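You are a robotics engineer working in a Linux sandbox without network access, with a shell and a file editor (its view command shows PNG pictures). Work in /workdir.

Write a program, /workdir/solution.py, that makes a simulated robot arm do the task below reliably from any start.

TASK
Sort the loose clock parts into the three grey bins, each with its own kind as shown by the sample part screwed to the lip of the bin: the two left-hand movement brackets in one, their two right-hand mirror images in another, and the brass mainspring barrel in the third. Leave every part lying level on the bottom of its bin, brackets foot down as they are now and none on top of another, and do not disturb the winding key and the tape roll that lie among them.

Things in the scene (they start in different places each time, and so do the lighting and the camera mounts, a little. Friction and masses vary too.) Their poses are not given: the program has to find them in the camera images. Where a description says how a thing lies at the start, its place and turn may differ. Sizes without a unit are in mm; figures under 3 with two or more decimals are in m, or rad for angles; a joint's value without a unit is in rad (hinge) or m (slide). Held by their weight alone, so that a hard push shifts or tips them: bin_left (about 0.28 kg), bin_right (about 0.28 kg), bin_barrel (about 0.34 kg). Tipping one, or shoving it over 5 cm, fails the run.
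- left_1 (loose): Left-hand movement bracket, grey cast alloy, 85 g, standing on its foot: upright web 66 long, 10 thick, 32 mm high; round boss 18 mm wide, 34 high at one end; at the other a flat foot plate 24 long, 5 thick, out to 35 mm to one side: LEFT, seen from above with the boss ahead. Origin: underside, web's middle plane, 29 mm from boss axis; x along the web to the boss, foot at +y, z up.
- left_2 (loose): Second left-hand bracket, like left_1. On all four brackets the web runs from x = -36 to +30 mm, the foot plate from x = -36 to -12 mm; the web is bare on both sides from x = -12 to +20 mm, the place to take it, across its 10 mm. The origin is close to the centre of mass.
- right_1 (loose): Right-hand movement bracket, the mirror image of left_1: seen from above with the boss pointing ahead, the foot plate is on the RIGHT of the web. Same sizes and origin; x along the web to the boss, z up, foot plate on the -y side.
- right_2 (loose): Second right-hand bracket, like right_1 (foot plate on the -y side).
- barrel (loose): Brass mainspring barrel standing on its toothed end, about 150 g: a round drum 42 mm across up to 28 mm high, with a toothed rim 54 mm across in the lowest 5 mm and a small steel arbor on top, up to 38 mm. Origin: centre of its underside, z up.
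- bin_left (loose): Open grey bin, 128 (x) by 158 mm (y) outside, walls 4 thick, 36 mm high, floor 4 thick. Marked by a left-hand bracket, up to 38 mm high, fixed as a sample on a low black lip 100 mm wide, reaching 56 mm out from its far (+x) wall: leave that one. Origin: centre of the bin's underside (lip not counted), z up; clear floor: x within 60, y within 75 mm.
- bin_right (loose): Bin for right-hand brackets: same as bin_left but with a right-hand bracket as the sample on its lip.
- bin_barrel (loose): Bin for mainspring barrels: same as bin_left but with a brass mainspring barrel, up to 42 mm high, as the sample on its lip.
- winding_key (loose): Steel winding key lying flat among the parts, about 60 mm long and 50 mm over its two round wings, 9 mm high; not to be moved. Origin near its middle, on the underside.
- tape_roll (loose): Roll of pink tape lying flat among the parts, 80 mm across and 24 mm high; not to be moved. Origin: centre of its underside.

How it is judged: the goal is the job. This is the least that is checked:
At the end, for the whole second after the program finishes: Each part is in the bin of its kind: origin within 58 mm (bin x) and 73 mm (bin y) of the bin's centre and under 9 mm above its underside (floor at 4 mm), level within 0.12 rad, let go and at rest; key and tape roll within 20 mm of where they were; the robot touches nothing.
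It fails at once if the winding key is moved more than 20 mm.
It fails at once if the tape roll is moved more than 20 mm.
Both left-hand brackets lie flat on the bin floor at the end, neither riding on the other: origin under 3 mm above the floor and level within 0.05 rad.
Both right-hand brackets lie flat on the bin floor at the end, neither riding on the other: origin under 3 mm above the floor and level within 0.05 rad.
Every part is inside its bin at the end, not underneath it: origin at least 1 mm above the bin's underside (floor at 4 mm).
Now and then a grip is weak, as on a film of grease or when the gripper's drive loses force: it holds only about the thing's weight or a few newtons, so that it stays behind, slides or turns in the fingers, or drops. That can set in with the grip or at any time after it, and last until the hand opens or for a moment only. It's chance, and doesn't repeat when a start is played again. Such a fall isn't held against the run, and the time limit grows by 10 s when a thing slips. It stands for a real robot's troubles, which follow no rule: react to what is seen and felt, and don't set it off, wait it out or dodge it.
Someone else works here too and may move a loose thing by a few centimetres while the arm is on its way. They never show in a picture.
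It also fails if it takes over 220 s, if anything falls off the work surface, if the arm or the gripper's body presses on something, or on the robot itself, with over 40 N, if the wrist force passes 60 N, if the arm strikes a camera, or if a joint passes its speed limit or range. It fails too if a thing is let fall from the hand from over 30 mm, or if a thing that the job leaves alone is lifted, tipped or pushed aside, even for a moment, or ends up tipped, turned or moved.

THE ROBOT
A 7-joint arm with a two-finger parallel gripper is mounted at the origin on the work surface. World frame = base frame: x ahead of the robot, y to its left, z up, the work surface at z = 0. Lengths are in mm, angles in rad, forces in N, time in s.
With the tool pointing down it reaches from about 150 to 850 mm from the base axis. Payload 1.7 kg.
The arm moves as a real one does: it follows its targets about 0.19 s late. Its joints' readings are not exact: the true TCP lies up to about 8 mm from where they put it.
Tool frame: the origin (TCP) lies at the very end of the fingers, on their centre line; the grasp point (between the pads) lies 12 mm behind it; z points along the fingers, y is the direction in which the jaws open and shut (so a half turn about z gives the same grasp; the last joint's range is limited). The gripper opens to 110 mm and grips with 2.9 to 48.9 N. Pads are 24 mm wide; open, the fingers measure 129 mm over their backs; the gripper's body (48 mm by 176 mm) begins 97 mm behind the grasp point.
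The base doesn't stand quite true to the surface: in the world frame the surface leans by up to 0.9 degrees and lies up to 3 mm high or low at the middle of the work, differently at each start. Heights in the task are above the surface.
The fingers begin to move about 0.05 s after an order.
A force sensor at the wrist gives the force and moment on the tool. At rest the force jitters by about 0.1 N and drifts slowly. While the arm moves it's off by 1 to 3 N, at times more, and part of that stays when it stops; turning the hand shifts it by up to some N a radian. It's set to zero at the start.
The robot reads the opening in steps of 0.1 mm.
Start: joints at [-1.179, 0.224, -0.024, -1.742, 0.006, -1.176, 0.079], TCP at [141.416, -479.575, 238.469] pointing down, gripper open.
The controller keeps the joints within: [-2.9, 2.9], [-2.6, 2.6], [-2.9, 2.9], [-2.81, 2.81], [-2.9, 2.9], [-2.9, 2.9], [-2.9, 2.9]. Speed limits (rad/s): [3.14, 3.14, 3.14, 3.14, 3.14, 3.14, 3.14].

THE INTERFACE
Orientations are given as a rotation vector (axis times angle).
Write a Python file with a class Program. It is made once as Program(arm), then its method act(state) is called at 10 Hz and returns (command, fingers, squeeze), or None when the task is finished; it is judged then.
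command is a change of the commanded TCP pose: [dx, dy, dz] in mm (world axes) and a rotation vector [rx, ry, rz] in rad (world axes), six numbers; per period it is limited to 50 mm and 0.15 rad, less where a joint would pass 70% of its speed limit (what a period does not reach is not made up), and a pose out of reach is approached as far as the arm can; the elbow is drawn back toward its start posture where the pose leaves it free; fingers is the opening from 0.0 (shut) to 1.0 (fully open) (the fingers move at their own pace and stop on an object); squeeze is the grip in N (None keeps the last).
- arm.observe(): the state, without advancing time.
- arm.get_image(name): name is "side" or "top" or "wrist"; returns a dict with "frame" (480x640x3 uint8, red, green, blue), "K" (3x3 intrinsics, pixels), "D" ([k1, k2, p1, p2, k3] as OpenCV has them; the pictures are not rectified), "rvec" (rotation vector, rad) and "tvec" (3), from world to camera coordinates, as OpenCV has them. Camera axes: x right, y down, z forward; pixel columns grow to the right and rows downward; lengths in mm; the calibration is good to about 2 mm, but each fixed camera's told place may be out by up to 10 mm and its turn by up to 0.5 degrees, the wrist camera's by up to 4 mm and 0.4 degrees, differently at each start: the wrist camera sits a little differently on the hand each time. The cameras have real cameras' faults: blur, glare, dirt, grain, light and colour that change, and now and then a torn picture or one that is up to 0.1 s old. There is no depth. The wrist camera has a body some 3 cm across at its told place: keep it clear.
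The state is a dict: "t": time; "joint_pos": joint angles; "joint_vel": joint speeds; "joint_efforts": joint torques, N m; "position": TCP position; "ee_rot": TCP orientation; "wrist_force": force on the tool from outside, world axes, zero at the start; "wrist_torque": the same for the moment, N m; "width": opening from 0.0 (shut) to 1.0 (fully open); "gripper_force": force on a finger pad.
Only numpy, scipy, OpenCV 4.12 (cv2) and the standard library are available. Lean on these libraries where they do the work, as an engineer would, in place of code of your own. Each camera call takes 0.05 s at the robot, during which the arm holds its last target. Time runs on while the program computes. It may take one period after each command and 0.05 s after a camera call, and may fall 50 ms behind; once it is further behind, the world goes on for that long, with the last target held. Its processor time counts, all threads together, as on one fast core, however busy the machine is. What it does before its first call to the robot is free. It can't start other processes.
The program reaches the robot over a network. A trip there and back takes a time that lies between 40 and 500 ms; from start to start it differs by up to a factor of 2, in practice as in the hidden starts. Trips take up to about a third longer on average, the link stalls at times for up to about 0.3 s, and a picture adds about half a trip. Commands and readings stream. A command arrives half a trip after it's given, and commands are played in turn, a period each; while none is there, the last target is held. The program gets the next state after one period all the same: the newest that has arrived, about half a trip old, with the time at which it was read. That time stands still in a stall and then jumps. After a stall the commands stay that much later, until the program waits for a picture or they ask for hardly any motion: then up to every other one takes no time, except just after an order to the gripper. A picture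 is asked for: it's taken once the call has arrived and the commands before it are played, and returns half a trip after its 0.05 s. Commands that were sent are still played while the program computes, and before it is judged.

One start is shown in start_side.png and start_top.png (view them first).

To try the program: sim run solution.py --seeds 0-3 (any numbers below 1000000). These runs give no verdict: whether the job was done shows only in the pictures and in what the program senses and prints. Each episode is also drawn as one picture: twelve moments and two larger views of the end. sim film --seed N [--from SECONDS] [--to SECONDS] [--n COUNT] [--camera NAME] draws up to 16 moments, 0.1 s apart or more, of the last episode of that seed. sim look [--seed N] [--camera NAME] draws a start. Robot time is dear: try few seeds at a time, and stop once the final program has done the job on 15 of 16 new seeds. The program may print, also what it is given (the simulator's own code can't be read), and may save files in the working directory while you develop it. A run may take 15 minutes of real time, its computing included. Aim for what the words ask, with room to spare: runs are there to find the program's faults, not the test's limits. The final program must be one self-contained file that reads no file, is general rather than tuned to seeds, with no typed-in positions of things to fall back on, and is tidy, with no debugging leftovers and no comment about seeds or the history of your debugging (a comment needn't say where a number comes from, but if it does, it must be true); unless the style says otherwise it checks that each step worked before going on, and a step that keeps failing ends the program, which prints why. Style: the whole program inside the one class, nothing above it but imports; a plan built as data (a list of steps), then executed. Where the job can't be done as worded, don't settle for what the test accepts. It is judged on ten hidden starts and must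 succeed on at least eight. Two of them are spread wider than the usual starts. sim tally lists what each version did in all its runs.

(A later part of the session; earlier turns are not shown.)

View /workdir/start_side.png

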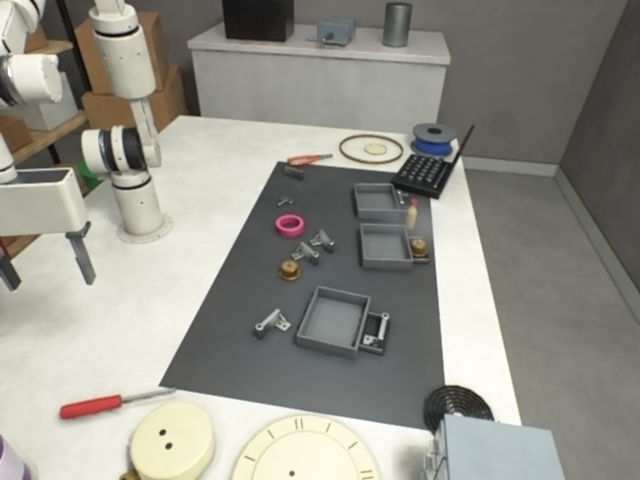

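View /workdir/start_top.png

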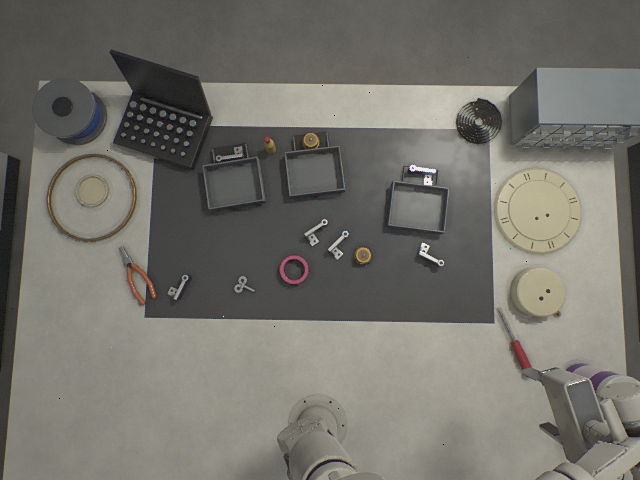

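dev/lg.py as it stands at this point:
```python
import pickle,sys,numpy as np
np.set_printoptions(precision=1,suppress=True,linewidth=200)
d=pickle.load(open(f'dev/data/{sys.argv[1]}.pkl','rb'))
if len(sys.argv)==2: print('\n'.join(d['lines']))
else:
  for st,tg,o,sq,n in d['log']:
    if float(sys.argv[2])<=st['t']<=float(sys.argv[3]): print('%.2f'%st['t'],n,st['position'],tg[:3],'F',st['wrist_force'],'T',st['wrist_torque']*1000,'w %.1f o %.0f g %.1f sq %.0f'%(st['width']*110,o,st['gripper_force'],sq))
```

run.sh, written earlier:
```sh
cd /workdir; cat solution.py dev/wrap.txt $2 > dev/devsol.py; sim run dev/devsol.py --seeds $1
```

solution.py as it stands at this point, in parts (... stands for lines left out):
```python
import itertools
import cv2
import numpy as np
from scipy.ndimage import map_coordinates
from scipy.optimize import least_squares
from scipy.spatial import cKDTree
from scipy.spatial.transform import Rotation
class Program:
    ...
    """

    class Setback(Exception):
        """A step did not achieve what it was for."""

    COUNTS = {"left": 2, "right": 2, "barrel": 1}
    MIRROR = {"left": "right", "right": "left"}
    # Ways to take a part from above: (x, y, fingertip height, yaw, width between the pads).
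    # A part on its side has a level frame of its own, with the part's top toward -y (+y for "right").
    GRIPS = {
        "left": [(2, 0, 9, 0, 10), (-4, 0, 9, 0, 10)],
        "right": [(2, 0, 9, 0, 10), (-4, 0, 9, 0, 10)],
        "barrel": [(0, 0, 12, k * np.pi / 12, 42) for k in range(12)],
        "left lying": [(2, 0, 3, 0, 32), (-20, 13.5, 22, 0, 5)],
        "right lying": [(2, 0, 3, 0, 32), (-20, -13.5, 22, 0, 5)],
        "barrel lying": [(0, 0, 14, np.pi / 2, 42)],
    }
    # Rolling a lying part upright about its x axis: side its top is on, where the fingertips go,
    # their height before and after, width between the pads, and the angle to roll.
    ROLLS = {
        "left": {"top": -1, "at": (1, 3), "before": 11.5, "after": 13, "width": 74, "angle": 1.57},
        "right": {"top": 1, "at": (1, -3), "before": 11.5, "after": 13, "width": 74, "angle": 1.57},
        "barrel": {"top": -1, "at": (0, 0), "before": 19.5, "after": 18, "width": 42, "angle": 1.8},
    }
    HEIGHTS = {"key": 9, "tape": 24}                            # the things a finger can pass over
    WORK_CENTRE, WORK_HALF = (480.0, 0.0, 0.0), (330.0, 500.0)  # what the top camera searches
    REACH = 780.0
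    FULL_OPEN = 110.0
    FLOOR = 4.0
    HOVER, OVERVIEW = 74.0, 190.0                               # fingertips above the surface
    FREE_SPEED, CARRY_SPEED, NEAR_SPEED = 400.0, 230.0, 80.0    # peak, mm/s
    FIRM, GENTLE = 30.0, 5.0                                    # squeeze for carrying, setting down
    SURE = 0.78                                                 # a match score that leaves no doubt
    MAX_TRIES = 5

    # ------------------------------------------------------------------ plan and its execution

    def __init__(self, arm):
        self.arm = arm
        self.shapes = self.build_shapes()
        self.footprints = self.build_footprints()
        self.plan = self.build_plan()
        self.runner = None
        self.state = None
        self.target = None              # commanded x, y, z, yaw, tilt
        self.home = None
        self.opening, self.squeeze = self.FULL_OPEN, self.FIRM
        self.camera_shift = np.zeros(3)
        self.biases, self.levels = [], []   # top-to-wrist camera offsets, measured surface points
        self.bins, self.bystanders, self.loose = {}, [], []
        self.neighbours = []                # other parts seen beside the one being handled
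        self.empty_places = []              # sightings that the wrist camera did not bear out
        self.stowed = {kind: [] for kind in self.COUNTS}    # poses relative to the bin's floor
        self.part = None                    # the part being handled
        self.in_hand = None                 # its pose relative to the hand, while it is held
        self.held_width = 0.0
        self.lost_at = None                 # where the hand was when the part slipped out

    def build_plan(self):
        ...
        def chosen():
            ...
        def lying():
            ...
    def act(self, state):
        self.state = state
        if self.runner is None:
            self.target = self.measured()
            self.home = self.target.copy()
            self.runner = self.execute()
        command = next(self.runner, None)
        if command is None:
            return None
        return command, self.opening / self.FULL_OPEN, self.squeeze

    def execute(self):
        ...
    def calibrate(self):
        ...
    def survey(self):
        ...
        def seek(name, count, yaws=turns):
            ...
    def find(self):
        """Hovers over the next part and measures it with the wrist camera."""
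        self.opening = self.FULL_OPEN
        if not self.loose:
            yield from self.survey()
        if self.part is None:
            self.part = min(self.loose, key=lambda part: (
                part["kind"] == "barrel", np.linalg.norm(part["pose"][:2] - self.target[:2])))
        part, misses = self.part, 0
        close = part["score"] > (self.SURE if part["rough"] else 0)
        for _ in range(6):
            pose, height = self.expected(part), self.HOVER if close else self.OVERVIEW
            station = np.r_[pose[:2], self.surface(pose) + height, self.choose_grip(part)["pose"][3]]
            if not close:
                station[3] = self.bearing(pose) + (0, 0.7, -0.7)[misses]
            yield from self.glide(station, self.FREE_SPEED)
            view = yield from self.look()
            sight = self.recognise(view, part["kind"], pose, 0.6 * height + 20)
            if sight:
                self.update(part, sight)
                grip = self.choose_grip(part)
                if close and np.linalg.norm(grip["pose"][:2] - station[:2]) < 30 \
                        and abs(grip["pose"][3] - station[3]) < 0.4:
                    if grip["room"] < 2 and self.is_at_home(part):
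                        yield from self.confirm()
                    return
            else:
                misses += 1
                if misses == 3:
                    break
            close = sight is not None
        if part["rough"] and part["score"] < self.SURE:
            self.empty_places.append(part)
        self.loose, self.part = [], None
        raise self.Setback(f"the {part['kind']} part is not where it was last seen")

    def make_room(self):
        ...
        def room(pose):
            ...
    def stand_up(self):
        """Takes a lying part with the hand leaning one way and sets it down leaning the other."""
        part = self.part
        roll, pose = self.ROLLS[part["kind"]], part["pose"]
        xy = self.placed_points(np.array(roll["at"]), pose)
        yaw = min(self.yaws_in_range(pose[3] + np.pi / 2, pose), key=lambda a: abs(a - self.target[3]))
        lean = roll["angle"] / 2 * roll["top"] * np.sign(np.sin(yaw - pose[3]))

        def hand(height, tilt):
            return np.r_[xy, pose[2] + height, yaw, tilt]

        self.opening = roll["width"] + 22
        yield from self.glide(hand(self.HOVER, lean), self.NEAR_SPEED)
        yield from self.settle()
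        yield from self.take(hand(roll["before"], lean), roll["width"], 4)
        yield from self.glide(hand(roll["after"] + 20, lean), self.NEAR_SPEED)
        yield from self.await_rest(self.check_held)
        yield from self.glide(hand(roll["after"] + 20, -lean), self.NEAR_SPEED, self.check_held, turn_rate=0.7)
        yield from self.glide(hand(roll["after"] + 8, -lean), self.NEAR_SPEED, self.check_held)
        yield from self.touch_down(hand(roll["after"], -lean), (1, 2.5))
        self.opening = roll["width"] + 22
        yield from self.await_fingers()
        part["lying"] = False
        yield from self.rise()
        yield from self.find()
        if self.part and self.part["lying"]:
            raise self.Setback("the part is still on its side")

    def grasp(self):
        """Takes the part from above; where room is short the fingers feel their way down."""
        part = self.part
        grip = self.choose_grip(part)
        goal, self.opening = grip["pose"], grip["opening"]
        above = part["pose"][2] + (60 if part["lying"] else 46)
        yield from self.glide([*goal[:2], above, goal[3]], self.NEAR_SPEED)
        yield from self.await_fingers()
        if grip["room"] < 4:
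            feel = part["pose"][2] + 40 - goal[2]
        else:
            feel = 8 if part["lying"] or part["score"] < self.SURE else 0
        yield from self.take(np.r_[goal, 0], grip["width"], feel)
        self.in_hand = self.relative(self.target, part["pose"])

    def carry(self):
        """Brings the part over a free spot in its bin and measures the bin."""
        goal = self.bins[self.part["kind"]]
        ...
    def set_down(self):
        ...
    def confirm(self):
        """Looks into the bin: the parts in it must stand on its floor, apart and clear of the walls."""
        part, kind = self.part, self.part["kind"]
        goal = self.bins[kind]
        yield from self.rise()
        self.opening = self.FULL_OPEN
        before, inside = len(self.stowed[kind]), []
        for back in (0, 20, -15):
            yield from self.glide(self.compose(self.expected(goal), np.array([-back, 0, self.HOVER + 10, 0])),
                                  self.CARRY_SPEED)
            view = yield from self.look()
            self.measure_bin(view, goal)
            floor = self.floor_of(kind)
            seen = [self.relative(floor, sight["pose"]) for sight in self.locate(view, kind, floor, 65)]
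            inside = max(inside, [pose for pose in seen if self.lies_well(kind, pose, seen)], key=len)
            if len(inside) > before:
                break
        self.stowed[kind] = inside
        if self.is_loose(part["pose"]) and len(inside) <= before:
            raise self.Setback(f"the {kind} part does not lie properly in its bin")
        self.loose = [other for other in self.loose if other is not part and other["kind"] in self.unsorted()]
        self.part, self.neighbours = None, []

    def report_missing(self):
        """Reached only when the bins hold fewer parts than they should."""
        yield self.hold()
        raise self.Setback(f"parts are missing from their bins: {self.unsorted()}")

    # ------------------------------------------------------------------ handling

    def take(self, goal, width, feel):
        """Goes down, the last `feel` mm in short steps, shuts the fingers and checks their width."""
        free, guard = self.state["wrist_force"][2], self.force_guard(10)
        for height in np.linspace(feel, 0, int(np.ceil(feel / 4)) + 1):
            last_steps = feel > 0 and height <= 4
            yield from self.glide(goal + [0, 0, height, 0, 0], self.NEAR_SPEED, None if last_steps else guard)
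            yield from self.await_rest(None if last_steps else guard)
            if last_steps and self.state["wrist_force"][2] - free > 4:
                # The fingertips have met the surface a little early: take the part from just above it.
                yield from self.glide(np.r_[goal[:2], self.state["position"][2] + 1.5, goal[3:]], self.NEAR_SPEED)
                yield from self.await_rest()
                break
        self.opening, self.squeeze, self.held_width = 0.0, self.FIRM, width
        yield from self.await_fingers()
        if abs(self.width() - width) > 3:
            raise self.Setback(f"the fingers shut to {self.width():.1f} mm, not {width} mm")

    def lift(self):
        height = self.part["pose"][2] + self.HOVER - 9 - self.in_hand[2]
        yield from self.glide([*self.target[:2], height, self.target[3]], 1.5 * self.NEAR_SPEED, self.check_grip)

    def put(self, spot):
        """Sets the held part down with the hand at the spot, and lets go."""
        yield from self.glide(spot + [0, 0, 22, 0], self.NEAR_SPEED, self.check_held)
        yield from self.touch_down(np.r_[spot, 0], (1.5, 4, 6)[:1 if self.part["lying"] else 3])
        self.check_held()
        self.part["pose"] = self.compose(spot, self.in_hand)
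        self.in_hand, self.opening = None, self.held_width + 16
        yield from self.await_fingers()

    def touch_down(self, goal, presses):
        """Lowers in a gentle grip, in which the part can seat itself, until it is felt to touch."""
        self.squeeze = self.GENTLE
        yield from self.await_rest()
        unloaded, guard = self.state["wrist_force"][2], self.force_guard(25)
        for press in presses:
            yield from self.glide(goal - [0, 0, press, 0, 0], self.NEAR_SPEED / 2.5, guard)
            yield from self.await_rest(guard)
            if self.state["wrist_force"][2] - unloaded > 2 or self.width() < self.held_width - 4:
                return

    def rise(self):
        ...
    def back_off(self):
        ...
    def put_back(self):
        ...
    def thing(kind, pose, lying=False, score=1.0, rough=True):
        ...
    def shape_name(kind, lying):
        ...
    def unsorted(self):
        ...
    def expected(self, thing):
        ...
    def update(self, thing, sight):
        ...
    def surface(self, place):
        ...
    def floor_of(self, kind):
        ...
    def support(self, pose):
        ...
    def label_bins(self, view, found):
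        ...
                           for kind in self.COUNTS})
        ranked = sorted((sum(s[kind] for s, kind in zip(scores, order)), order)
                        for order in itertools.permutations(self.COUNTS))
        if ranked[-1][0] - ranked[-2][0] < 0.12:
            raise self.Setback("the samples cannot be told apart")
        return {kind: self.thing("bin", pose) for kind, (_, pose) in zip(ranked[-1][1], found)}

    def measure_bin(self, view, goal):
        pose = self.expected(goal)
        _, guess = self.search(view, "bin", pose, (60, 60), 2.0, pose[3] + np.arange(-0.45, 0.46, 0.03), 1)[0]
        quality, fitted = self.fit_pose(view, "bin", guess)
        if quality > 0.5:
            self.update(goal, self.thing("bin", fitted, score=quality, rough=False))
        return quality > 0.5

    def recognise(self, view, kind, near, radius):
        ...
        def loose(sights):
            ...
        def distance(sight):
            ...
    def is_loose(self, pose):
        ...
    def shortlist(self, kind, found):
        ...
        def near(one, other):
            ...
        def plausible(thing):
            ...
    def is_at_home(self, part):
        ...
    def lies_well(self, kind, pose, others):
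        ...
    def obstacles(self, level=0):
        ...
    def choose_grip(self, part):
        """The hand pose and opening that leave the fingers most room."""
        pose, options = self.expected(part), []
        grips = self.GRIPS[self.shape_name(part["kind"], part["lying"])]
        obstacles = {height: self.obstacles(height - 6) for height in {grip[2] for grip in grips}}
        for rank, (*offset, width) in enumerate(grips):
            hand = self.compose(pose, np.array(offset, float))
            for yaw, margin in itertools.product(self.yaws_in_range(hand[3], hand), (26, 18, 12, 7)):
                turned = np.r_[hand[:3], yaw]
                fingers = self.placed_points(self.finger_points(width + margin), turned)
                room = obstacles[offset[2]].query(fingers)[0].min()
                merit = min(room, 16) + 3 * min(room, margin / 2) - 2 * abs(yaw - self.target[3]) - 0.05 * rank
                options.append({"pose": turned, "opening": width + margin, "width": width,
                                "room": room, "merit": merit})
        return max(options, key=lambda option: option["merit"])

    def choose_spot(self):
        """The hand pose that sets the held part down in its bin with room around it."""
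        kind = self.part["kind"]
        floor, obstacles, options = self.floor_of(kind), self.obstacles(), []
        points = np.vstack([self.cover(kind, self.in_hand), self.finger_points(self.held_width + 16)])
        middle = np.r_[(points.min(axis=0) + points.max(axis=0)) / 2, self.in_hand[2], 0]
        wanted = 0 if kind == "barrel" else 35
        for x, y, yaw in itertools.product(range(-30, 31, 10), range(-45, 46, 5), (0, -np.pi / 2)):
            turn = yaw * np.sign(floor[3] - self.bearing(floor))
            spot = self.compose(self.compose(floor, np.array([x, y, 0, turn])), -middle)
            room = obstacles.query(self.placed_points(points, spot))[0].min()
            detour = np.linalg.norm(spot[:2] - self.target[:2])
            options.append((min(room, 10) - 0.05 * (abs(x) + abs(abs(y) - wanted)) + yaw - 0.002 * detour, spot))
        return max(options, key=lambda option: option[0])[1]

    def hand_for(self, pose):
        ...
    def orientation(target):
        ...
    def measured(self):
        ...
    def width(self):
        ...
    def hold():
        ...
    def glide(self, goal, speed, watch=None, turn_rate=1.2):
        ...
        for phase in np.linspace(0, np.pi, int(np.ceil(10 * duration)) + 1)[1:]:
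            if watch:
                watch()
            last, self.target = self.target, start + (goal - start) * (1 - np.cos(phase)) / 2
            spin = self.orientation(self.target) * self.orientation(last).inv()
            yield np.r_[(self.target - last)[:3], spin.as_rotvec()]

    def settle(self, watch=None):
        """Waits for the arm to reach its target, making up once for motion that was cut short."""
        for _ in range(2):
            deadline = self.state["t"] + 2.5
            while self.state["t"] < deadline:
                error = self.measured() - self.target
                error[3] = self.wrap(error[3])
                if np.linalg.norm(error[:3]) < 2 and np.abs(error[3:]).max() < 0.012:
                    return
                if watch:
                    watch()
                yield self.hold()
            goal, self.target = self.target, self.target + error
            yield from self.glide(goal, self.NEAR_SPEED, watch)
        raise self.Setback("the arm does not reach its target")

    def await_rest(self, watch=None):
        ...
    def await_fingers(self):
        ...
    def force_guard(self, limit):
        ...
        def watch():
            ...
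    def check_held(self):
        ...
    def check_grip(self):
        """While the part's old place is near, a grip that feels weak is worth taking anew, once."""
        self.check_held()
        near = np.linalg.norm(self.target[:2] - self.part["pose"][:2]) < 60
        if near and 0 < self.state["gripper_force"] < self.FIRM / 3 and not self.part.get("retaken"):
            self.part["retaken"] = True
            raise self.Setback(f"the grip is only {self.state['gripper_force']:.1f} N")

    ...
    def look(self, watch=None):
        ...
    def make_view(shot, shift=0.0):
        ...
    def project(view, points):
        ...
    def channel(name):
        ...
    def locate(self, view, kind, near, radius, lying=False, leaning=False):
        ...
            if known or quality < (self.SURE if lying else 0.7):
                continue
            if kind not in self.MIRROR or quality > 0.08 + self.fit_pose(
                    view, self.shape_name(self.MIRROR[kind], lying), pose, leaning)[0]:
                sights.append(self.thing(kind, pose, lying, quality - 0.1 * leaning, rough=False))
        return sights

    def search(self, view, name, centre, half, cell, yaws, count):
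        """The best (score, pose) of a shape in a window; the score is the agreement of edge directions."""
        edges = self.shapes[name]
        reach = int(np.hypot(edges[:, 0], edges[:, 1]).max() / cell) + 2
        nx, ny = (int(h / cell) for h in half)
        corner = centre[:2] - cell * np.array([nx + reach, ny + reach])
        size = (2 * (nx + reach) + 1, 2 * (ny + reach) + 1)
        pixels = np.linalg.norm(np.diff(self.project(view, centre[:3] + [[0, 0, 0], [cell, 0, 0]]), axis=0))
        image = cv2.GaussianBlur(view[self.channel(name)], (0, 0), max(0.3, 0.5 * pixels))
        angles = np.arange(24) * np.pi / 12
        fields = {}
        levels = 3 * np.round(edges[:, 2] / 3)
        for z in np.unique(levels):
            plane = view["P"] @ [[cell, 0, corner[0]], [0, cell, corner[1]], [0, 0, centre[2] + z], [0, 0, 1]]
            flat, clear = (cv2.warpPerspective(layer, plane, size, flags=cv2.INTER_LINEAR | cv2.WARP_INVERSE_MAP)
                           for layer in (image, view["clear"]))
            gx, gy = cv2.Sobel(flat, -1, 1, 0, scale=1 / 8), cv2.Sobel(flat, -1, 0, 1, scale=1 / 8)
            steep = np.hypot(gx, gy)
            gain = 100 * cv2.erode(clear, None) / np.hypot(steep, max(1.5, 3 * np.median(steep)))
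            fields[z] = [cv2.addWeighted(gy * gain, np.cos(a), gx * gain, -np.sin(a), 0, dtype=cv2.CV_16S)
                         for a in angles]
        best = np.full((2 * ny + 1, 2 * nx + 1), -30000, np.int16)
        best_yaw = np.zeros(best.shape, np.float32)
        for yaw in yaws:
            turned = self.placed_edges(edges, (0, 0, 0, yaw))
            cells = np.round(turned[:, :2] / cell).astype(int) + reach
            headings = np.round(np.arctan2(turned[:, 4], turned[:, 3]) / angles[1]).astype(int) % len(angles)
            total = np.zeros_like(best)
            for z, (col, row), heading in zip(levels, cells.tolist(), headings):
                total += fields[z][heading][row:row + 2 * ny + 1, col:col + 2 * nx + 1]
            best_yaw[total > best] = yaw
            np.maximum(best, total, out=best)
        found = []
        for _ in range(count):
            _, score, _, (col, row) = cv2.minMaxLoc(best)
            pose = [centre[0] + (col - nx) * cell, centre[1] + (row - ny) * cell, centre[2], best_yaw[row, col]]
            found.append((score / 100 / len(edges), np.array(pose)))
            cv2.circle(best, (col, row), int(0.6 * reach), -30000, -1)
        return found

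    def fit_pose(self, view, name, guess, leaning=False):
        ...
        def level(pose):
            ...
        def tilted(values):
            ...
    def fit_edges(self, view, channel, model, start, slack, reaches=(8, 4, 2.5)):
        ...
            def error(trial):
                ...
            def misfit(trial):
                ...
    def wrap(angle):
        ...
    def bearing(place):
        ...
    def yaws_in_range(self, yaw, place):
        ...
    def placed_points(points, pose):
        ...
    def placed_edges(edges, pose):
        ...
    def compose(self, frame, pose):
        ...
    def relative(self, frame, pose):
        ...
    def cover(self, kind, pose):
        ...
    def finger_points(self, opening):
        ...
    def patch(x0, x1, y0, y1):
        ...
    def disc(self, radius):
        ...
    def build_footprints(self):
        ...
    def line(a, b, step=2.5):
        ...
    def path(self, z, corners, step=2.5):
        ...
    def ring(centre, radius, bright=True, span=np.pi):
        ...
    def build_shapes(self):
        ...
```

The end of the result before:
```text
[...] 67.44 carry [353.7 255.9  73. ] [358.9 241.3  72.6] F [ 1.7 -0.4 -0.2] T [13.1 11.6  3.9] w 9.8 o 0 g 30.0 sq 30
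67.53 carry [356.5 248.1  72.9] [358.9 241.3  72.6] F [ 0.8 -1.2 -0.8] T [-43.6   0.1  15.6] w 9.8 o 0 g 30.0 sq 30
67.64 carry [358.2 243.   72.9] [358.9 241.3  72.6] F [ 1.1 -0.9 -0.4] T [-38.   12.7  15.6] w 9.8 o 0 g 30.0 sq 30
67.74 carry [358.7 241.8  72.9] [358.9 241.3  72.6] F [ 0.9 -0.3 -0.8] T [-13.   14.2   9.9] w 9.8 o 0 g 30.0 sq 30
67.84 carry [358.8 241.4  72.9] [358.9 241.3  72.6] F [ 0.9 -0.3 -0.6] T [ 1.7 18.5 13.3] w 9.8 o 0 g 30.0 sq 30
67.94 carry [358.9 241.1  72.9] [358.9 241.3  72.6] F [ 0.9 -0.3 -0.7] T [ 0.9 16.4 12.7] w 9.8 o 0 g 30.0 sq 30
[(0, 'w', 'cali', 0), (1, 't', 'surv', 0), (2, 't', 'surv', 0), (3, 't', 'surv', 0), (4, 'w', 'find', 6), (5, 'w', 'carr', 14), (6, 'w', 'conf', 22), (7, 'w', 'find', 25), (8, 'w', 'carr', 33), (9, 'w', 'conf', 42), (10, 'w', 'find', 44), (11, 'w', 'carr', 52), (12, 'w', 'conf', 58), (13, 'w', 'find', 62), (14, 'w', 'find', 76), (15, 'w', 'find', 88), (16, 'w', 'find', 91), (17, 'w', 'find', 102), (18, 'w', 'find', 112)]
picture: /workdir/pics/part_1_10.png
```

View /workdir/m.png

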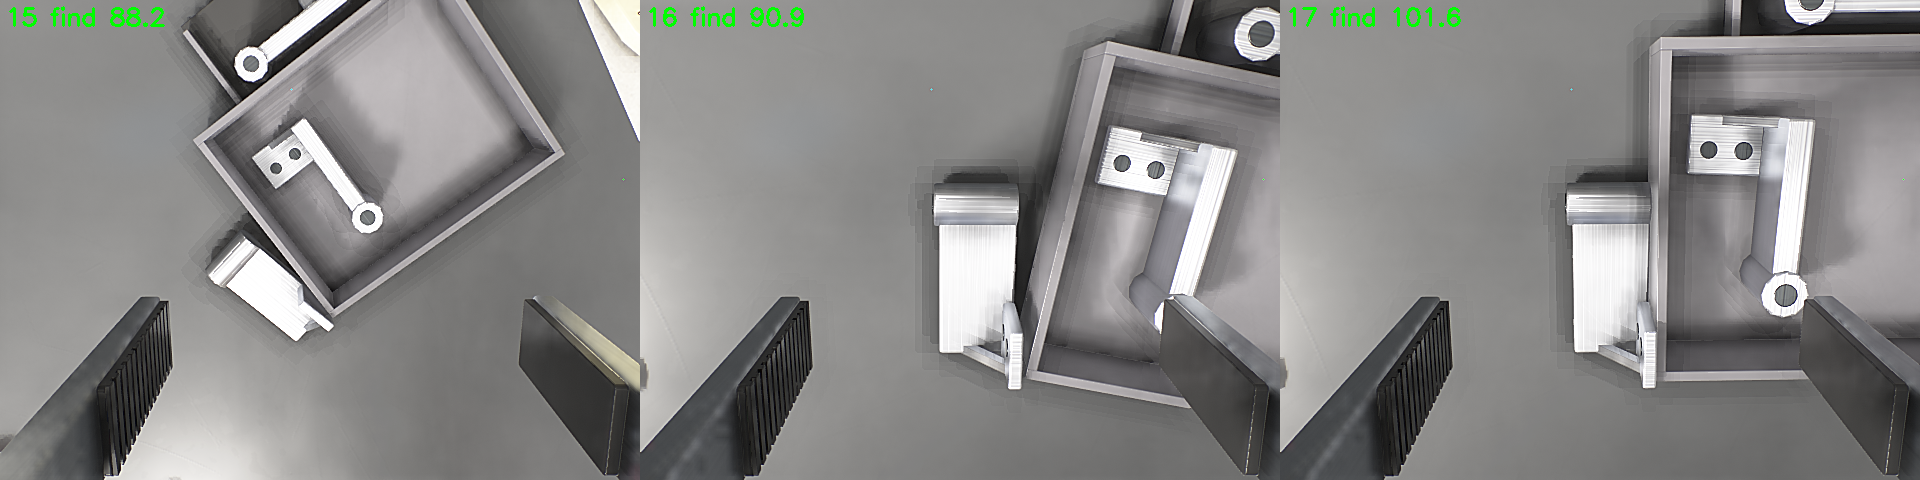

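```bash
cd /workdir; python3 - <<'E'
exec(open('/workdir/dev/ed.py').read())
between("    # Ways to take a part","    # Rolling a lying",'''    # Ways to take a part from above: (x, y, fingertip height, yaw, width between the pads, reluctance).
    # A part on its side has a level frame of its own, with the part's top toward -y (+y for "right").
    GRIPS = {
        "left": [(2, 0, 9, 0, 10, 0), (-4, 0, 9, 0, 10, 2), (1, 6, 9, np.pi / 2, 74, 36)],
        "right": [(2, 0, 9, 0, 10, 0), (-4, 0, 9, 0, 10, 2), (1, -6, 9, np.pi / 2, 74, 36)],
        "barrel": [(0, 0, 12, k * np.pi / 12, 42, 0) for k in range(12)],
        "left lying": [(2, 0, 3, 0, 32, 0), (-20, 13.5, 22, 0, 5, 5),
                       (1, -5, 3, np.pi / 2, 74, 3), (1, 5, 3, np.pi / 2, 74, 3)],
        "right lying": [(2, 0, 3, 0, 32, 0), (-20, -13.5, 22, 0, 5, 5),
                        (1, -5, 3, np.pi / 2, 74, 3), (1, 5, 3, np.pi / 2, 74, 3)],
        "barrel lying": [(0, 0, 14, np.pi / 2, 42, 0), (0, 2, 14, 0, 40, 30)],
    }
'''.replace(", (0, 2, 14, 0, 40, 30)",""))
between("        for rank, (*offset, width)","    def choose_spot",'''        for way in grips:
            *offset, width, reluctance = way
            hand, tree = self.compose(pose, np.array(offset, float)), obstacles[way[2]]
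            for yaw, margin in itertools.product(self.yaws_in_range(hand[3], hand), (26, 18, 12, 7)):
                turned, opening = np.r_[hand[:3], yaw], width + margin
                room, inner = (tree.query(self.placed_points(points, turned))[0].min() for points in
                               (self.finger_points(opening), self.patch(-12, 12, -opening / 2, opening / 2)))
                merit = (min(room, 16) + 3 * min(room, margin / 2) - 2 * abs(yaw - self.target[3]) - reluctance
                         - 50 * (inner < 2) - 20 * part.get("failed", []).count(way))
                options.append({"pose": turned, "opening": opening, "width": width, "room": room,
                                "way": way, "merit": merit})
        return max(options, key=lambda option: option["merit"])

''')
rep('''        yield from self.take(np.r_[goal, 0], grip["width"], feel)
''','''        try:
            yield from self.take(np.r_[goal, 0], grip["width"], feel)
        except self.Setback:
            part.setdefault("failed", []).append(grip["way"])
            raise
''')
rep('''            sight = self.recognise(view''','''            for goal in self.bins.values():
                if not close and np.linalg.norm(self.expected(goal)[:2] - pose[:2]) < 140:
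                    self.measure_bin(view, goal, 0.7)
            sight = self.recognise(view''')
rep("def measure_bin(self, view, goal):","def measure_bin(self, view, goal, needed=0.5):")
rep('''        if quality > 0.5:
            self.update(goal''','''        if quality > needed:
            self.update(goal''')
rep("return quality > 0.5","return quality > needed")
rep('''    def search(self''','''    def search(self''')
save()
E
sed -i 's/if s.n is None: s.n=.*/s.n=3/' dev/drop.txt; bash dev/run.sh 10 dev/drop.txt;  sed -i 's/s.n=3/s.n=1/; s/abs(l\[0\])<80 and abs(l\[1\])<92/abs(l[0])<72 and abs(l[1])<86/' dev/drop.txt;  bash dev/run.sh 13-14 dev/drop.txt
```

```text
seed 10: stopped at 99.12 s: the force at the wrist passed 60 N (99.12 s, 2.68 s of it while the program computed)
  peaks (forces smoothed over 0.04 s; joint_speed as a share of its limit): {'wrist_N': 60.63, 'joint_speed': 0.32}
  printed:
    tag r967493
    64.9 s: carry failed: the grip is only 5.0 N
    80.5 DROP right [ 541.68 -273.42   70.06    0.36    0.  ]
    81.3 s: carry failed: the part slipped out of the fingers
    85.2 moved? right False [-20.12  53.7  -63.18   0.07]
    98.9 s: make_room failed: the fingers ran into something
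seed 10 drawn, picture: /workdir/pics/film_17_10.png
1 run
seed 13: ran (98.09 s, 2.77 s of it while the program computed)
  peaks (forces smoothed over 0.04 s; joint_speed as a share of its limit): {'wrist_N': 12.07, 'joint_speed': 0.31}; upsets: ['left_1 was moved 32 mm at 26.5 s']
  printed:
    tag r5a2761
    26.2 DROP left [558.11 -46.16  68.93  -0.13   0.  ]
    27.0 s: carry failed: the part slipped out of the fingers
    30.3 moved? left False [-53.31 -36.85 -60.77   6.16]
    69.2 moved? left True [-15.81 -30.49   0.55   0.03]
    96.6 s: all parts are in their bins
    {'left': [[-0.5, 28.4, -0.6, -0.0], [1.4, -29.3, -0.4, -3.1]], 'right': [[1.0, -41.5, -1.0, -3.1], [-0.9, 40.4, 1.5, -0.0]], 'barrel': [[0.8, -0.7, -1.1, -0.1]]}
seed 14: ran (144.12 s, 2.98 s of it while the program computed)
  peaks (forces smoothed over 0.04 s; joint_speed as a share of its limit): {'wrist_N': 18.58, 'joint_speed': 0.4}
  printed:
    tag r53da18
    27.4 DROP right [615.08 -22.96  70.77  -0.1    0.  ]
    28.2 s: carry failed: the part slipped out of the fingers
    31.3 moved? right False [-79.73 -26.66 -62.     0.09]
    71.2 moved? right False [-28.78  -7.06   0.46   0.25]
    142.6 s: all parts are in their bins
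    {'left': [[1.5, 40.2, 0.0, 3.1], [-1.8, -41.4, -1.2, -0.0]], 'right': [[0.8, 28.9, 0.3, 3.1], [0.7, -41.2, -0.2, 3.1]], 'barrel': [[1.3, 0.0, 0.1, 0.2]]}
seed 13 drawn, picture: /workdir/pics/film_19_13.png
seed 14 drawn, picture: /workdir/pics/film_19_14.png
2 run
```

```bash
cd /workdir; python3 dev/lg.py r967493 | awk '$1>81' | cut -c1-110; python3 dev/lg.py r967493 64.3 66 | cut -c1-170; python3 dev/lg.py r967493 93 99.5 | awk 'NR%2'| cut -c1-170; sim film --seed 10 --from 88 --to 99.1 --n 16 --camera wrist; python3 dev/lg.py r53da18 | awk '$1>28 && $1<76' | grep -E "STEP|SETB|0\.[89]|1\.0 "| cut -c1-110; ls -t pics | head -1
```

```text
81.3 SETBACK the part slipped out of the fingers
83.1 STEP find right w=14.4 [ 571.78 -358.22   70.54    0.18    0.  ]
85.2    fit 15 bin  0.98 [ 575.81 -353.55   -5.26    0.13]
85.2    fit 15 right  0.96 [ 574.01 -325.77   -0.28   -3.  ]
85.2    fit 15 left  0.62 [ 574.69 -325.89    2.35   -3.01]
85.2    fit 15 right  0.92 [ 650.58 -344.11    4.08    1.7 ]
85.2    fit 15 left  0.57 [ 650.54 -344.23    5.65    1.7 ]
85.2    fit 15 right lean 1.0 [ 573.73 -325.7    -1.22   -3.02]
85.2    fit 15 left lean 0.64 [ 573.   -322.93   -1.18   -3.02]
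85.2    fit 15 right lean 0.94 [ 651.77 -343.21   -1.24    1.69]
85.2    fit 15 left lean 0.59 [ 653.74 -342.53   -1.23    1.69]
85.2    fit 15 right lying lean 0.95 [ 530.3  -255.67   -1.28    0.36]
85.2    fit 15 right lying lean 0.59 [ 571.81 -313.7    -1.26   -3.02]
87.8    fit 16 right  0.5 [ 514.15 -313.97   10.46    1.7 ]
87.8    fit 16 right lean 0.46 [ 510.48 -312.41   -2.78    1.76]
87.8    fit 16 right lying lean 0.95 [ 530.51 -255.64   -2.85    0.36]
87.8    fit 16 right lying lean 0.47 [ 564.48 -300.8    -2.81   -2.81]
87.8    fit 16 right lying lean 0.58 [ 591.84 -257.12   -2.82    0.13]
87.8 STEP make_room right w=110.0 [ 530.3  -255.67   71.19   -1.21    0.  ]
64.33 grasp [343.5 283.8   8.1] [343.6 284.2   7.9] F [ 0.8 -0.4  0.2] T [11.5 15.1  2.4] w 36.0 o 0 g 0.0 sq 30
64.42 grasp [343.6 283.8   8.1] [343.6 284.2   7.9] F [ 0.9 -0.6  0.1] T [-15.4   5.5  21.5] w 36.0 o 0 g 0.0 sq 30
64.53 grasp [343.7 283.9   8.1] [343.6 284.2   7.9] F [ 0.8 -0.5 -0. ] T [-8.7  8.6 -2.5] w 30.5 o 0 g 0.0 sq 30
64.62 grasp [343.7 283.9   8.1] [343.6 284.2   7.9] F [ 0.7 -0.4  0.2] T [ 5.2 14.5  7.2] w 16.1 o 0 g 0.0 sq 30
64.72 grasp [343.8 284.    8.1] [343.6 284.2   7.9] F [ 0.9 -0.7  0.6] T [3.4 6.9 9.1] w 9.8 o 0 g 30.0 sq 30
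64.82 carry [343.8 284.    8.1] [343.6 284.2   9.8] F [ 0.6 -0.6  1.1] T [-33.5  70.4  16.6] w 9.8 o 0 g 30.0 sq 30
64.92 carry [343.8 284.    8.1] [343.6 284.2   9.8] F [ 0.8 -0.6  0.7] T [-36.   50.9  13.2] w 9.9 o 0 g 5.0 sq 30
65.02 carry [343.8 284.    8.1] [343.6 284.2   9.8] F [ 0.8 -0.4  0.4] T [-30.   43.3   9.7] w 9.9 o 0 g 4.1 sq 30
65.12 carry [343.8 284.    8.1] [343.6 284.2   9.8] F [ 0.8 -0.4  0.1] T [ -3.7 -16.6   4.1] w 9.9 o 0 g 4.1 sq 30
65.22 carry [343.7 283.9   8.2] [343.6 284.2   9.8] F [ 0.9 -0.4 -0.2] T [ 5.1 -4.9  8.9] w 9.9 o 0 g 4.1 sq 30
65.33 carry [343.4 283.7   8.5] [343.6 284.2   9.8] F [ 0.8 -0.6 -0.3] T [-6.5 10.4  2.1] w 9.9 o 0 g 4.1 sq 30
65.42 carry [343.4 283.6   8.9] [343.6 284.2   9.8] F [ 0.8 -0.6 -0.3] T [-3.3 17.1  4.5] w 9.9 o 0 g 4.1 sq 30
65.53 carry [343.4 283.7   9.4] [343.6 284.2   9.8] F [ 0.8 -0.3 -0.4] T [ 0.4 48.2 -9. ] w 9.9 o 0 g 4.1 sq 30
65.62 carry [343.5 283.8   9.7] [343.6 284.2   9.8] F [ 0.9 -0.3 -0.4] T [10.5 49.9 11.5] w 9.9 o 0 g 4.1 sq 30
65.72 carry [343.6 283.8   9.9] [343.6 284.2   9.8] F [ 0.9 -0.5 -0.4] T [-6.7 31.9 -1.9] w 9.9 o 0 g 4.1 sq 30
65.83 carry [343.7 283.9  10.1] [343.6 284.2  12.8] F [ 1.  -0.6 -0.3] T [ 3.4 47.7  6. ] w 9.9 o 0 g 4.1 sq 30
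65.92 carry [343.8 284.   10.3] [343.6 284.2  19.8] F [ 0.8 -0.5 -0.2] T [-12.5  48.1  -2. ] w 9.9 o 0 g 4.1 sq 30
picture: /workdir/pics/part_2_10.png
28.2 SETBACK the part slipped out of the fingers
29.5 STEP find right w=14.4 [677.69 -22.62  71.02   0.09   0.  ]
31.3    fit 8 bin  1.0 [673.66  16.54  -3.78   0.08]
31.3    fit 8 right  1.0 [749.32  22.78   1.5    1.65]
31.3    fit 8 right lean 1.0 [749.51  22.96   0.24   1.65]
31.3    fit 8 right lying lean 0.92 [575.02 -49.66   0.18  -3.03]
33.8    fit 9 right lying lean 0.92 [578.95 -50.07  -3.53  -3.01]
33.8 STEP make_room right w=110.0 [575.02 -49.66  70.49   0.12   0.  ]
51.8    fit 10 right lying lean 1.0 [ 358.05 -278.37   -3.24    2.49]
51.8 STEP stand_up right w=110.0 [ 360.   -280.     70.77   -0.66    0.  ]
71.2    fit 11 right  0.95 [ 329.28 -285.44   -2.78    2.74]
72.8    fit 12 right  1.0 [ 329.12 -285.55   -2.89    2.74]
72.8 STEP grasp right w=110.0 [ 329.28 -285.44   70.73   -0.4     0.  ]
part_2_10.png
```

View /workdir/pics/part_2_10.png

```bash
cd /workdir; python3 dev/lg.py r53da18 55 69 | awk 'NR%4==0'| cut -c1-170; python3 dev/lg.py r967493 88 99 | tail -8; sim film --seed 14 --from 55 --to 69 --n 16 --camera wrist
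```

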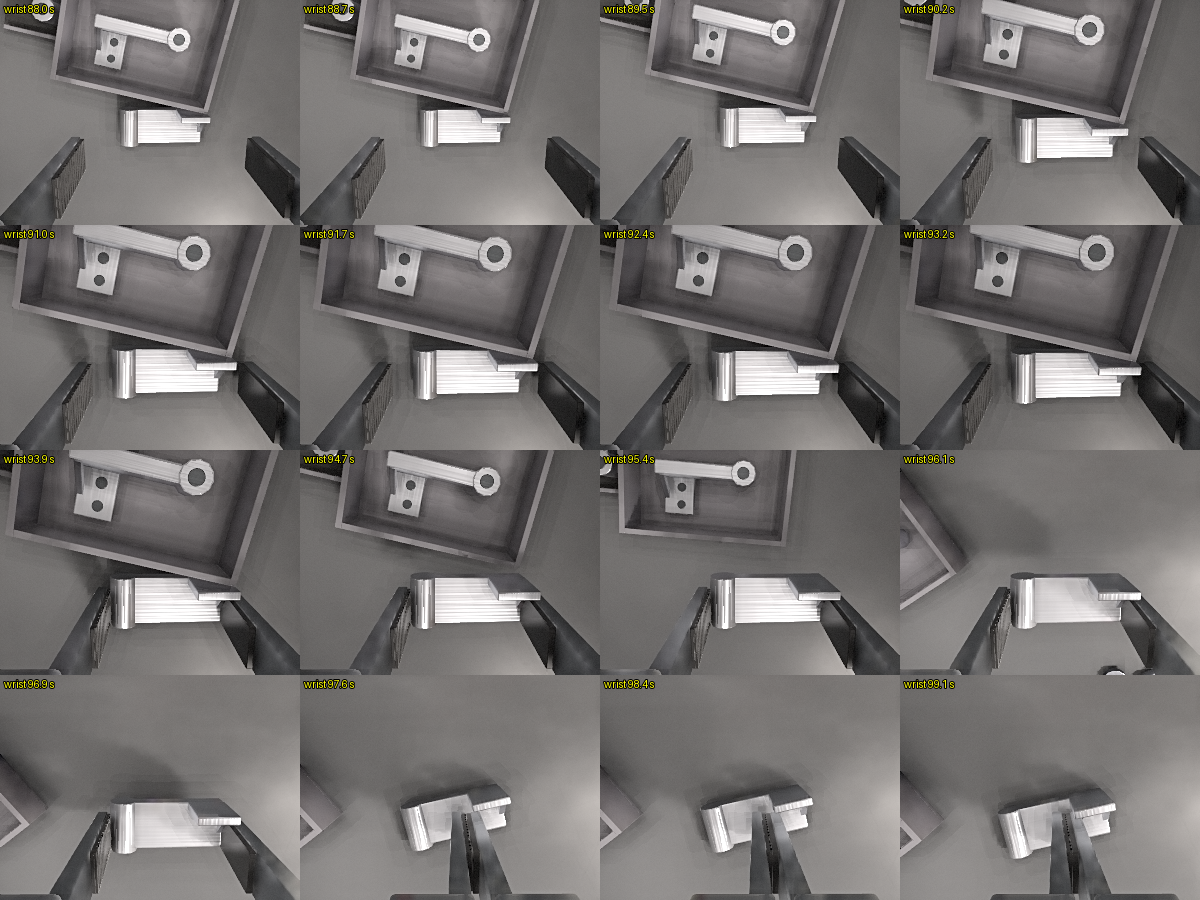

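```text
55.38 stand_up [ 359.3 -276.    59. ] [ 359.1 -275.4   20.8] F [-0.2  0.3 -0.1] T [-413.9  317.1    6. ] w 96.0 o 96 g 0.0 sq 5
55.77 stand_up [ 359.1 -275.7   30.7] [ 359.1 -275.4   12.3] F [-0.1  0.3  0.2] T [-427.3  317.    -3. ] w 96.0 o 96 g 0.0 sq 5
56.17 stand_up [ 359.1 -275.6   13.8] [ 359.1 -275.4   12.3] F [0.3 0.4 0.2] T [-409.3  339.5    1.5] w 96.0 o 96 g 0.0 sq 5
56.58 stand_up [ 359.1 -275.6   12.3] [ 359.1 -275.4   10.3] F [ 0.   0.2 -0.1] T [-426.   310.3    7. ] w 96.0 o 96 g 0.0 sq 5
56.98 stand_up [ 359.2 -275.7   12.1] [ 359.1 -275.4    8.3] F [-0.1  0.3 -0. ] T [-418.9  307.4    4.6] w 96.0 o 96 g 0.0 sq 5
57.38 stand_up [ 359.2 -275.8    8.9] [ 359.1 -275.4    8.3] F [ 0.1  0.4 -0.2] T [-411.3  312.6  -11.6] w 96.0 o 96 g 0.0 sq 5
57.77 stand_up [ 359.2 -275.6    8.4] [ 359.1 -275.4    8.3] F [-0.2  0.1 -0.1] T [-416.1  301.1    1.3] w 96.0 o 0 g 0.0 sq 30
58.17 stand_up [ 359.1 -275.4    8.2] [ 359.1 -275.4   15.7] F [0.2 0.2 0.3] T [-382.9  271.2   -2.5] w 73.0 o 0 g 30.0 sq 30
58.58 stand_up [ 359.1 -276.    10. ] [ 359.1 -275.4   29.8] F [ 0.4  0.1 -1.5] T [-563.2  421.4  -11.3] w 73.0 o 0 g 30.0 sq 30
58.98 stand_up [ 359.3 -276.    28.1] [ 359.1 -275.4   29.8] F [-0.   0.4 -1.2] T [-534.   382.3    1.5] w 73.0 o 0 g 30.0 sq 30
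59.38 stand_up [ 359.1 -275.6   29.9] [ 359.1 -275.4   29.8] F [ 0.3  0.  -0.9] T [-528.3  387.2   -4.4] w 73.0 o 0 g 30.0 sq 30
59.77 stand_up [ 358.9 -275.8   30. ] [ 359.1 -275.4   29.8] F [-0.2  0.1 -1. ] T [-549.8  382.1    3.5] w 73.0 o 0 g 30.0 sq 30
60.18 stand_up [ 359.2 -275.6   30. ] [ 359.1 -275.4   29.8] F [ 0.  -0.1 -1.5] T [-502.2  385.7   -0.7] w 73.0 o 0 g 30.0 sq 30
60.58 stand_up [ 359.  -275.4   29.7] [ 359.1 -275.4   29.8] F [-0.6  0.2 -0.9] T [-408.6  323.9   -5.9] w 73.0 o 0 g 30.0 sq 30
60.98 stand_up [ 358.5 -275.1   29.5] [ 359.1 -275.4   29.8] F [-0.5 -0.4 -0.6] T [-270.6  198.1  -31.3] w 73.0 o 0 g 30.0 sq 30
61.38 stand_up [ 358.2 -274.8   29.7] [ 359.1 -275.4   29.8] F [ 0.1 -0.2 -1. ] T [-94.9  54.1  -0.2] w 73.0 o 0 g 30.0 sq 30
61.77 stand_up [ 358.1 -274.    29.6] [ 359.1 -275.4   29.8] F [-0.6  0.2 -1.2] T [124.9 -87.8   0.1] w 73.0 o 0 g 30.0 sq 30
62.17 stand_up [ 358.7 -274.    29.5] [ 359.1 -275.4   29.8] F [-0.6 -0.2 -0.8] T [ 315.  -244.7   -4. ] w 73.0 o 0 g 30.0 sq 30
62.58 stand_up [ 359.2 -274.2   29.8] [ 359.1 -275.4   29.8] F [-0.2 -0.  -1.3] T [ 425.4 -329.2    1.3] w 73.0 o 0 g 30.0 sq 30
62.98 stand_up [ 359.1 -275.4   29.9] [ 359.1 -275.4   20.8] F [ 0.2 -0.  -0.9] T [ 517.3 -390.8   -8.9] w 73.0 o 0 g 30.0 sq 30
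63.38 stand_up [ 359.5 -275.5   27.9] [ 359.1 -275.4   17.8] F [-0.4 -0.6 -0.8] T [ 510.8 -398.7    9.2] w 73.0 o 0 g 30.0 sq 5
63.77 stand_up [ 359.3 -276.    18.3] [ 359.1 -275.4   17.8] F [-0.  -0.1  0.8] T [ 337.7 -318.8   23.3] w 73.7 o 0 g 5.0 sq 5
64.17 stand_up [ 359.2 -275.7   17.8] [ 359.1 -275.4   11.9] F [-0.2  0.1 -0.1] T [ 451.2 -362.3    1.7] w 73.7 o 0 g 5.0 sq 5
64.58 stand_up [ 359.2 -275.8   16.4] [ 359.1 -275.4    8.8] F [-0.  -0.   0.9] T [ 368.6 -267.8  -12.3] w 73.5 o 0 g 5.0 sq 5
64.97 stand_up [ 359.4 -275.6    9.3] [ 359.1 -275.4    8.8] F [1.3 0.1 0.1] T [ 386.3 -421.6  104.4] w 68.5 o 0 g 0.2 sq 5
65.38 stand_up [ 359.  -275.7    8.6] [ 359.1 -275.4    8.8] F [-0.1 -0.   0.1] T [ 428.6 -298.4    3.3] w 24.3 o 96 g 4.7 sq 5
65.77 stand_up [ 359.2 -275.7    9. ] [ 359.1 -275.4    8.8] F [-0.2 -0.2  0.4] T [ 410.1 -311.5   -1.4] w 45.7 o 96 g 0.0 sq 5
66.17 stand_up [ 359.2 -275.7    9. ] [ 359.1 -275.4   10.6] F [-0.2 -0.   0.2] T [ 409.9 -309.1   10.1] w 95.6 o 96 g 0.0 sq 5
66.58 stand_up [ 359.1 -275.7    9.3] [ 359.1 -275.4   45.1] F [-0.3 -0.3 -0.1] T [ 413.6 -323.8   -4.2] w 96.0 o 96 g 0.0 sq 5
66.97 stand_up [ 359.  -275.7   30.7] [ 359.1 -275.4   70.8] F [ 0.1  0.2 -0. ] T [ 425.5 -324.8   -0.8] w 96.0 o 96 g 0.0 sq 5
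67.38 stand_up [ 359.2 -275.8   65.2] [ 359.1 -275.4   70.8] F [0.3 0.5 0. ] T [ 399.  -295.4   -5.3] w 96.0 o 96 g 0.0 sq 5
67.77 stand_up [ 359.2 -275.1   70. ] [ 359.1 -275.4   70.8] F [ 0.2 -0.2 -0.1] T [ 383.8 -286.1   11.5] w 96.0 o 96 g 0.0 sq 5
68.18 stand_up [ 357.2 -274.4   69.5] [ 359.1 -275.4   70.8] F [-0.1 -0.2  0.8] T [ 157.2 -118.7   -4.4] w 96.0 o 110 g 0.0 sq 5
68.58 stand_up [ 357.3 -276.5   71.3] [ 358.9 -275.8   70.8] F [ 0.3 -0.3  0. ] T [-5.3  7.4  7.9] w 103.6 o 110 g 0.0 sq 5
68.98 stand_up [ 359.7 -275.6   71.3] [ 358.7 -276.5   70.8] F [ 0.  -0.2 -0.6] T [  6.3   4.9 -20.2] w 110.0 o 110 g 0.0 sq 5
89.64 make_room [ 529.9 -251.1   56.6] [ 529.7 -250.6   25.1] F [-0.1 -0.4  0.4] T [11.2 11.3 -5.9] w 100.0 o 100 g 0.0 sq 30
89.74 make_room [ 530.  -251.1   54.3] [ 529.7 -250.6   18.3] F [-0.2 -0.1  0.4] T [ 0.8  6.3 11.4] w 100.0 o 100 g 0.0 sq 30
89.83 make_room [ 530.  -251.1   50.4] [ 529.7 -250.6   12.8] F [0.1 0.2 0.2] T [-1.  12.3  3. ] w 100.0 o 100 g 0.0 sq 30
89.94 make_room [ 529.8 -251.    44.2] [ 529.7 -250.6    9.4] F [ 0.5  0.1 -0.1] T [12.7  1.3  2.1] w 100.0 o 100 g 0.0 sq 30
90.04 make_room [ 529.8 -251.    37.3] [ 529.7 -250.6    8.2] F [-0.2 -0.   0.2] T [12.6  7.7  2.5] w 100.0 o 100 g 0.0 sq 30
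90.14 make_room [ 529.7 -250.9   30. ] [ 529.7 -250.6    8.2] F [-0.2 -0.2 -0.2] T [-0.4  7.7  0.9] w 100.0 o 100 g 0.0 sq 30
90.23 make_room [ 529.6 -250.9   23.5] [ 529.7 -250.6    8.2] F [ 0.1 -0.5  0.2] T [ 4.1  2.2 16.9] w 100.0 o 100 g 0.0 sq 30
90.34 make_room [ 529.6 -250.9   17. ] [ 529.7 -250.6    8.2] F [-0.   0.1  0.4] T [-2.4 -6.6  5.6] w 100.0 o 100 g 0.0 sq 30
picture: /workdir/pics/part_3_14.png
```

```bash
cd /workdir; python3 - <<'E'
exec(open('/workdir/dev/ed.py').read())
between("    def take(self","    def lift(",'''    def take(self, goal, width, bands):
        """Goes down, creeping through the given bands of height, shuts the fingers and checks their width."""
        guard = self.force_guard(12)
        for top, bottom in bands:
            yield from self.glide([*goal[:2], top, *goal[3:]], self.NEAR_SPEED, guard)
            if (yield from self.creep(bottom, 5)):
                if self.target[2] > goal[2] + 4:
                    raise self.Setback("the fingers ran into something")
                goal = self.target + [0, 0, 1.5, 0, 0]      # they have met the surface a little early
        yield from self.glide(goal, self.NEAR_SPEED)
        yield from self.await_rest()
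        self.opening, self.held_width = 0.0, width
        yield from self.await_fingers()
        if abs(self.width() - width) > 3:
            raise self.Setback(f"the fingers shut to {self.width():.1f} mm, not {width} mm")

''')
between("    def put(self","    def rise(",'''    def put(self, spot):
        """Sets the held part down with the hand at the spot, and lets go."""
        yield from self.glide(spot + [0, 0, 24, 0], self.NEAR_SPEED, self.check_held)
        yield from self.touch_down(spot[2])
        self.part["pose"] = self.compose(spot, self.in_hand)
        self.in_hand, self.opening = None, self.held_width + 16
        yield from self.await_fingers()

    def touch_down(self, height):
        """Lowers the held part until it is felt to touch: at this height, or earlier if it has slid."""
        if not (yield from self.creep(height + 2.5, 5.5, self.check_held)):
            if not (yield from self.creep(height - 6, 2.5, self.check_held)):
                raise self.Setback("nothing is felt under the part")

''')
rep('''    def settle(self''','''    def creep(self, height, lead, watch=None):
        """Lowers the hand to a height; returns True if it stopped on something first.

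        The target stays within `lead` of where the arm was last seen, which bounds the contact
        force however late the readings are.
        """
        yield from self.await_rest(watch)
        free = self.state["wrist_force"][2]
        deadline = self.state["t"] + 3 + 2 * (self.target[2] - height) / lead
        while self.state["wrist_force"][2] - free < 3.5:
            seen = self.state["position"][2]
            if seen < height + 1:
                return False
            if self.state["t"] > deadline:
                raise self.Setback("the arm does not go down")
            step = np.array([0, 0, np.clip(max(height, seen - lead) - self.target[2], -2.5, 0), 0, 0])
            self.target = self.target + step
            yield np.r_[step, 0]
            if watch:
                watch()
        yield from self.glide([*self.target[:2], self.state["position"][2], *self.target[3:]], self.NEAR_SPEED)
        return True

    def settle(self''')
rep('''        yield from self.take(hand(roll["before"], lean), roll["width"], 4)''','''        goal = hand(roll["before"], lean)
        yield from self.take(goal, roll["width"], [(goal[2] + 6, goal[2])])''')
rep('''        yield from self.glide(hand(roll["after"] + 8, -lean), self.NEAR_SPEED, self.check_held)
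        yield from self.touch_down(hand(roll["after"], -lean), (1, 2.5))
''','''        yield from self.touch_down(pose[2] + roll["after"])
''')
between('''        """Takes the part from above; where''','''        except self.Setback:
            part.setdefault''','''        """Takes the part from above, feeling the way wherever a finger might land on something."""
        part = self.part
        grip = self.choose_grip(part)
        goal, self.opening, ground = grip["pose"], grip["opening"], part["pose"][2]
        yield from self.glide([*goal[:2], ground + (60 if part["lying"] else 44), goal[3]], self.NEAR_SPEED)
        if grip["room"] < 4:
            bands = [(ground + 42, goal[2])]
        elif part["lying"]:
            bands = [(goal[2] + 12, goal[2])]
        else:
            top = ground + self.TOPS[part["kind"]]
            bands = [(top + 4, top - 3)]
        yield from self.await_fingers()
        try:
            yield from self.take(np.r_[goal, 0], grip["width"], bands)
''')
rep('''    HEIGHTS = {''','''    TOPS = {"left": 32, "right": 32, "barrel": 28}              # where a misplaced finger would land
    HEIGHTS = {''')
rep("    FIRM, GENTLE = 30.0, 5.0                                    # squeeze for carrying, setting down\n","    SQUEEZE = 30.0\n")
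rep("self.opening, self.squeeze = self.FULL_OPEN, self.FIRM","self.opening = self.FULL_OPEN")
rep("self.FULL_OPEN, self.squeeze","self.FULL_OPEN, self.SQUEEZE")
rep("self.FIRM / 3","self.SQUEEZE / 3")
rep("400.0, 230.0, 80.0","450.0, 230.0, 90.0")
save()
E
grep -n "squeeze\|FIRM\|GENTLE" solution.py; sed -i 's/s.squeeze/30/; s/len(s.log)%100==0/len(s.log)%50==0/' dev/wrap.txt
sed -i 's/s.n=1/s.n=3/; s/abs(l\[0\])<72 and abs(l\[1\])<86/abs(l[0])<80 and abs(l[1])<92/' dev/drop.txt; bash dev/run.sh 10 dev/drop.txt
```

```text
seed 10: ran (172.11 s, 4.23 s of it while the program computed)
  peaks (forces smoothed over 0.04 s; joint_speed as a share of its limit): {'wrist_N': 14.97, 'joint_speed': 0.39}
  printed:
    tag r3fc56a
    74.5 s: carry failed: the grip is only 8.0 N
    91.9 DROP right [ 541.7  -273.34   70.14    0.36    0.  ]
    92.7 s: carry failed: the part slipped out of the fingers
    96.5 moved? right False [-19.08  52.15 -63.27   0.04]
    170.5 s: all parts are in their bins
    {'left': [[-0.7, -40.8, 0.8, 0.0], [2.4, 40.8, -0.7, -3.1]], 'right': [[1.8, 27.5, 0.4, -3.1], [-1.1, -29.7, -0.5, -0.0]], 'barrel': [[2.5, 0.4, -0.2, 0.1]]}
seed 10 drawn, picture: /workdir/pics/film_20_10.png
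1 run
```

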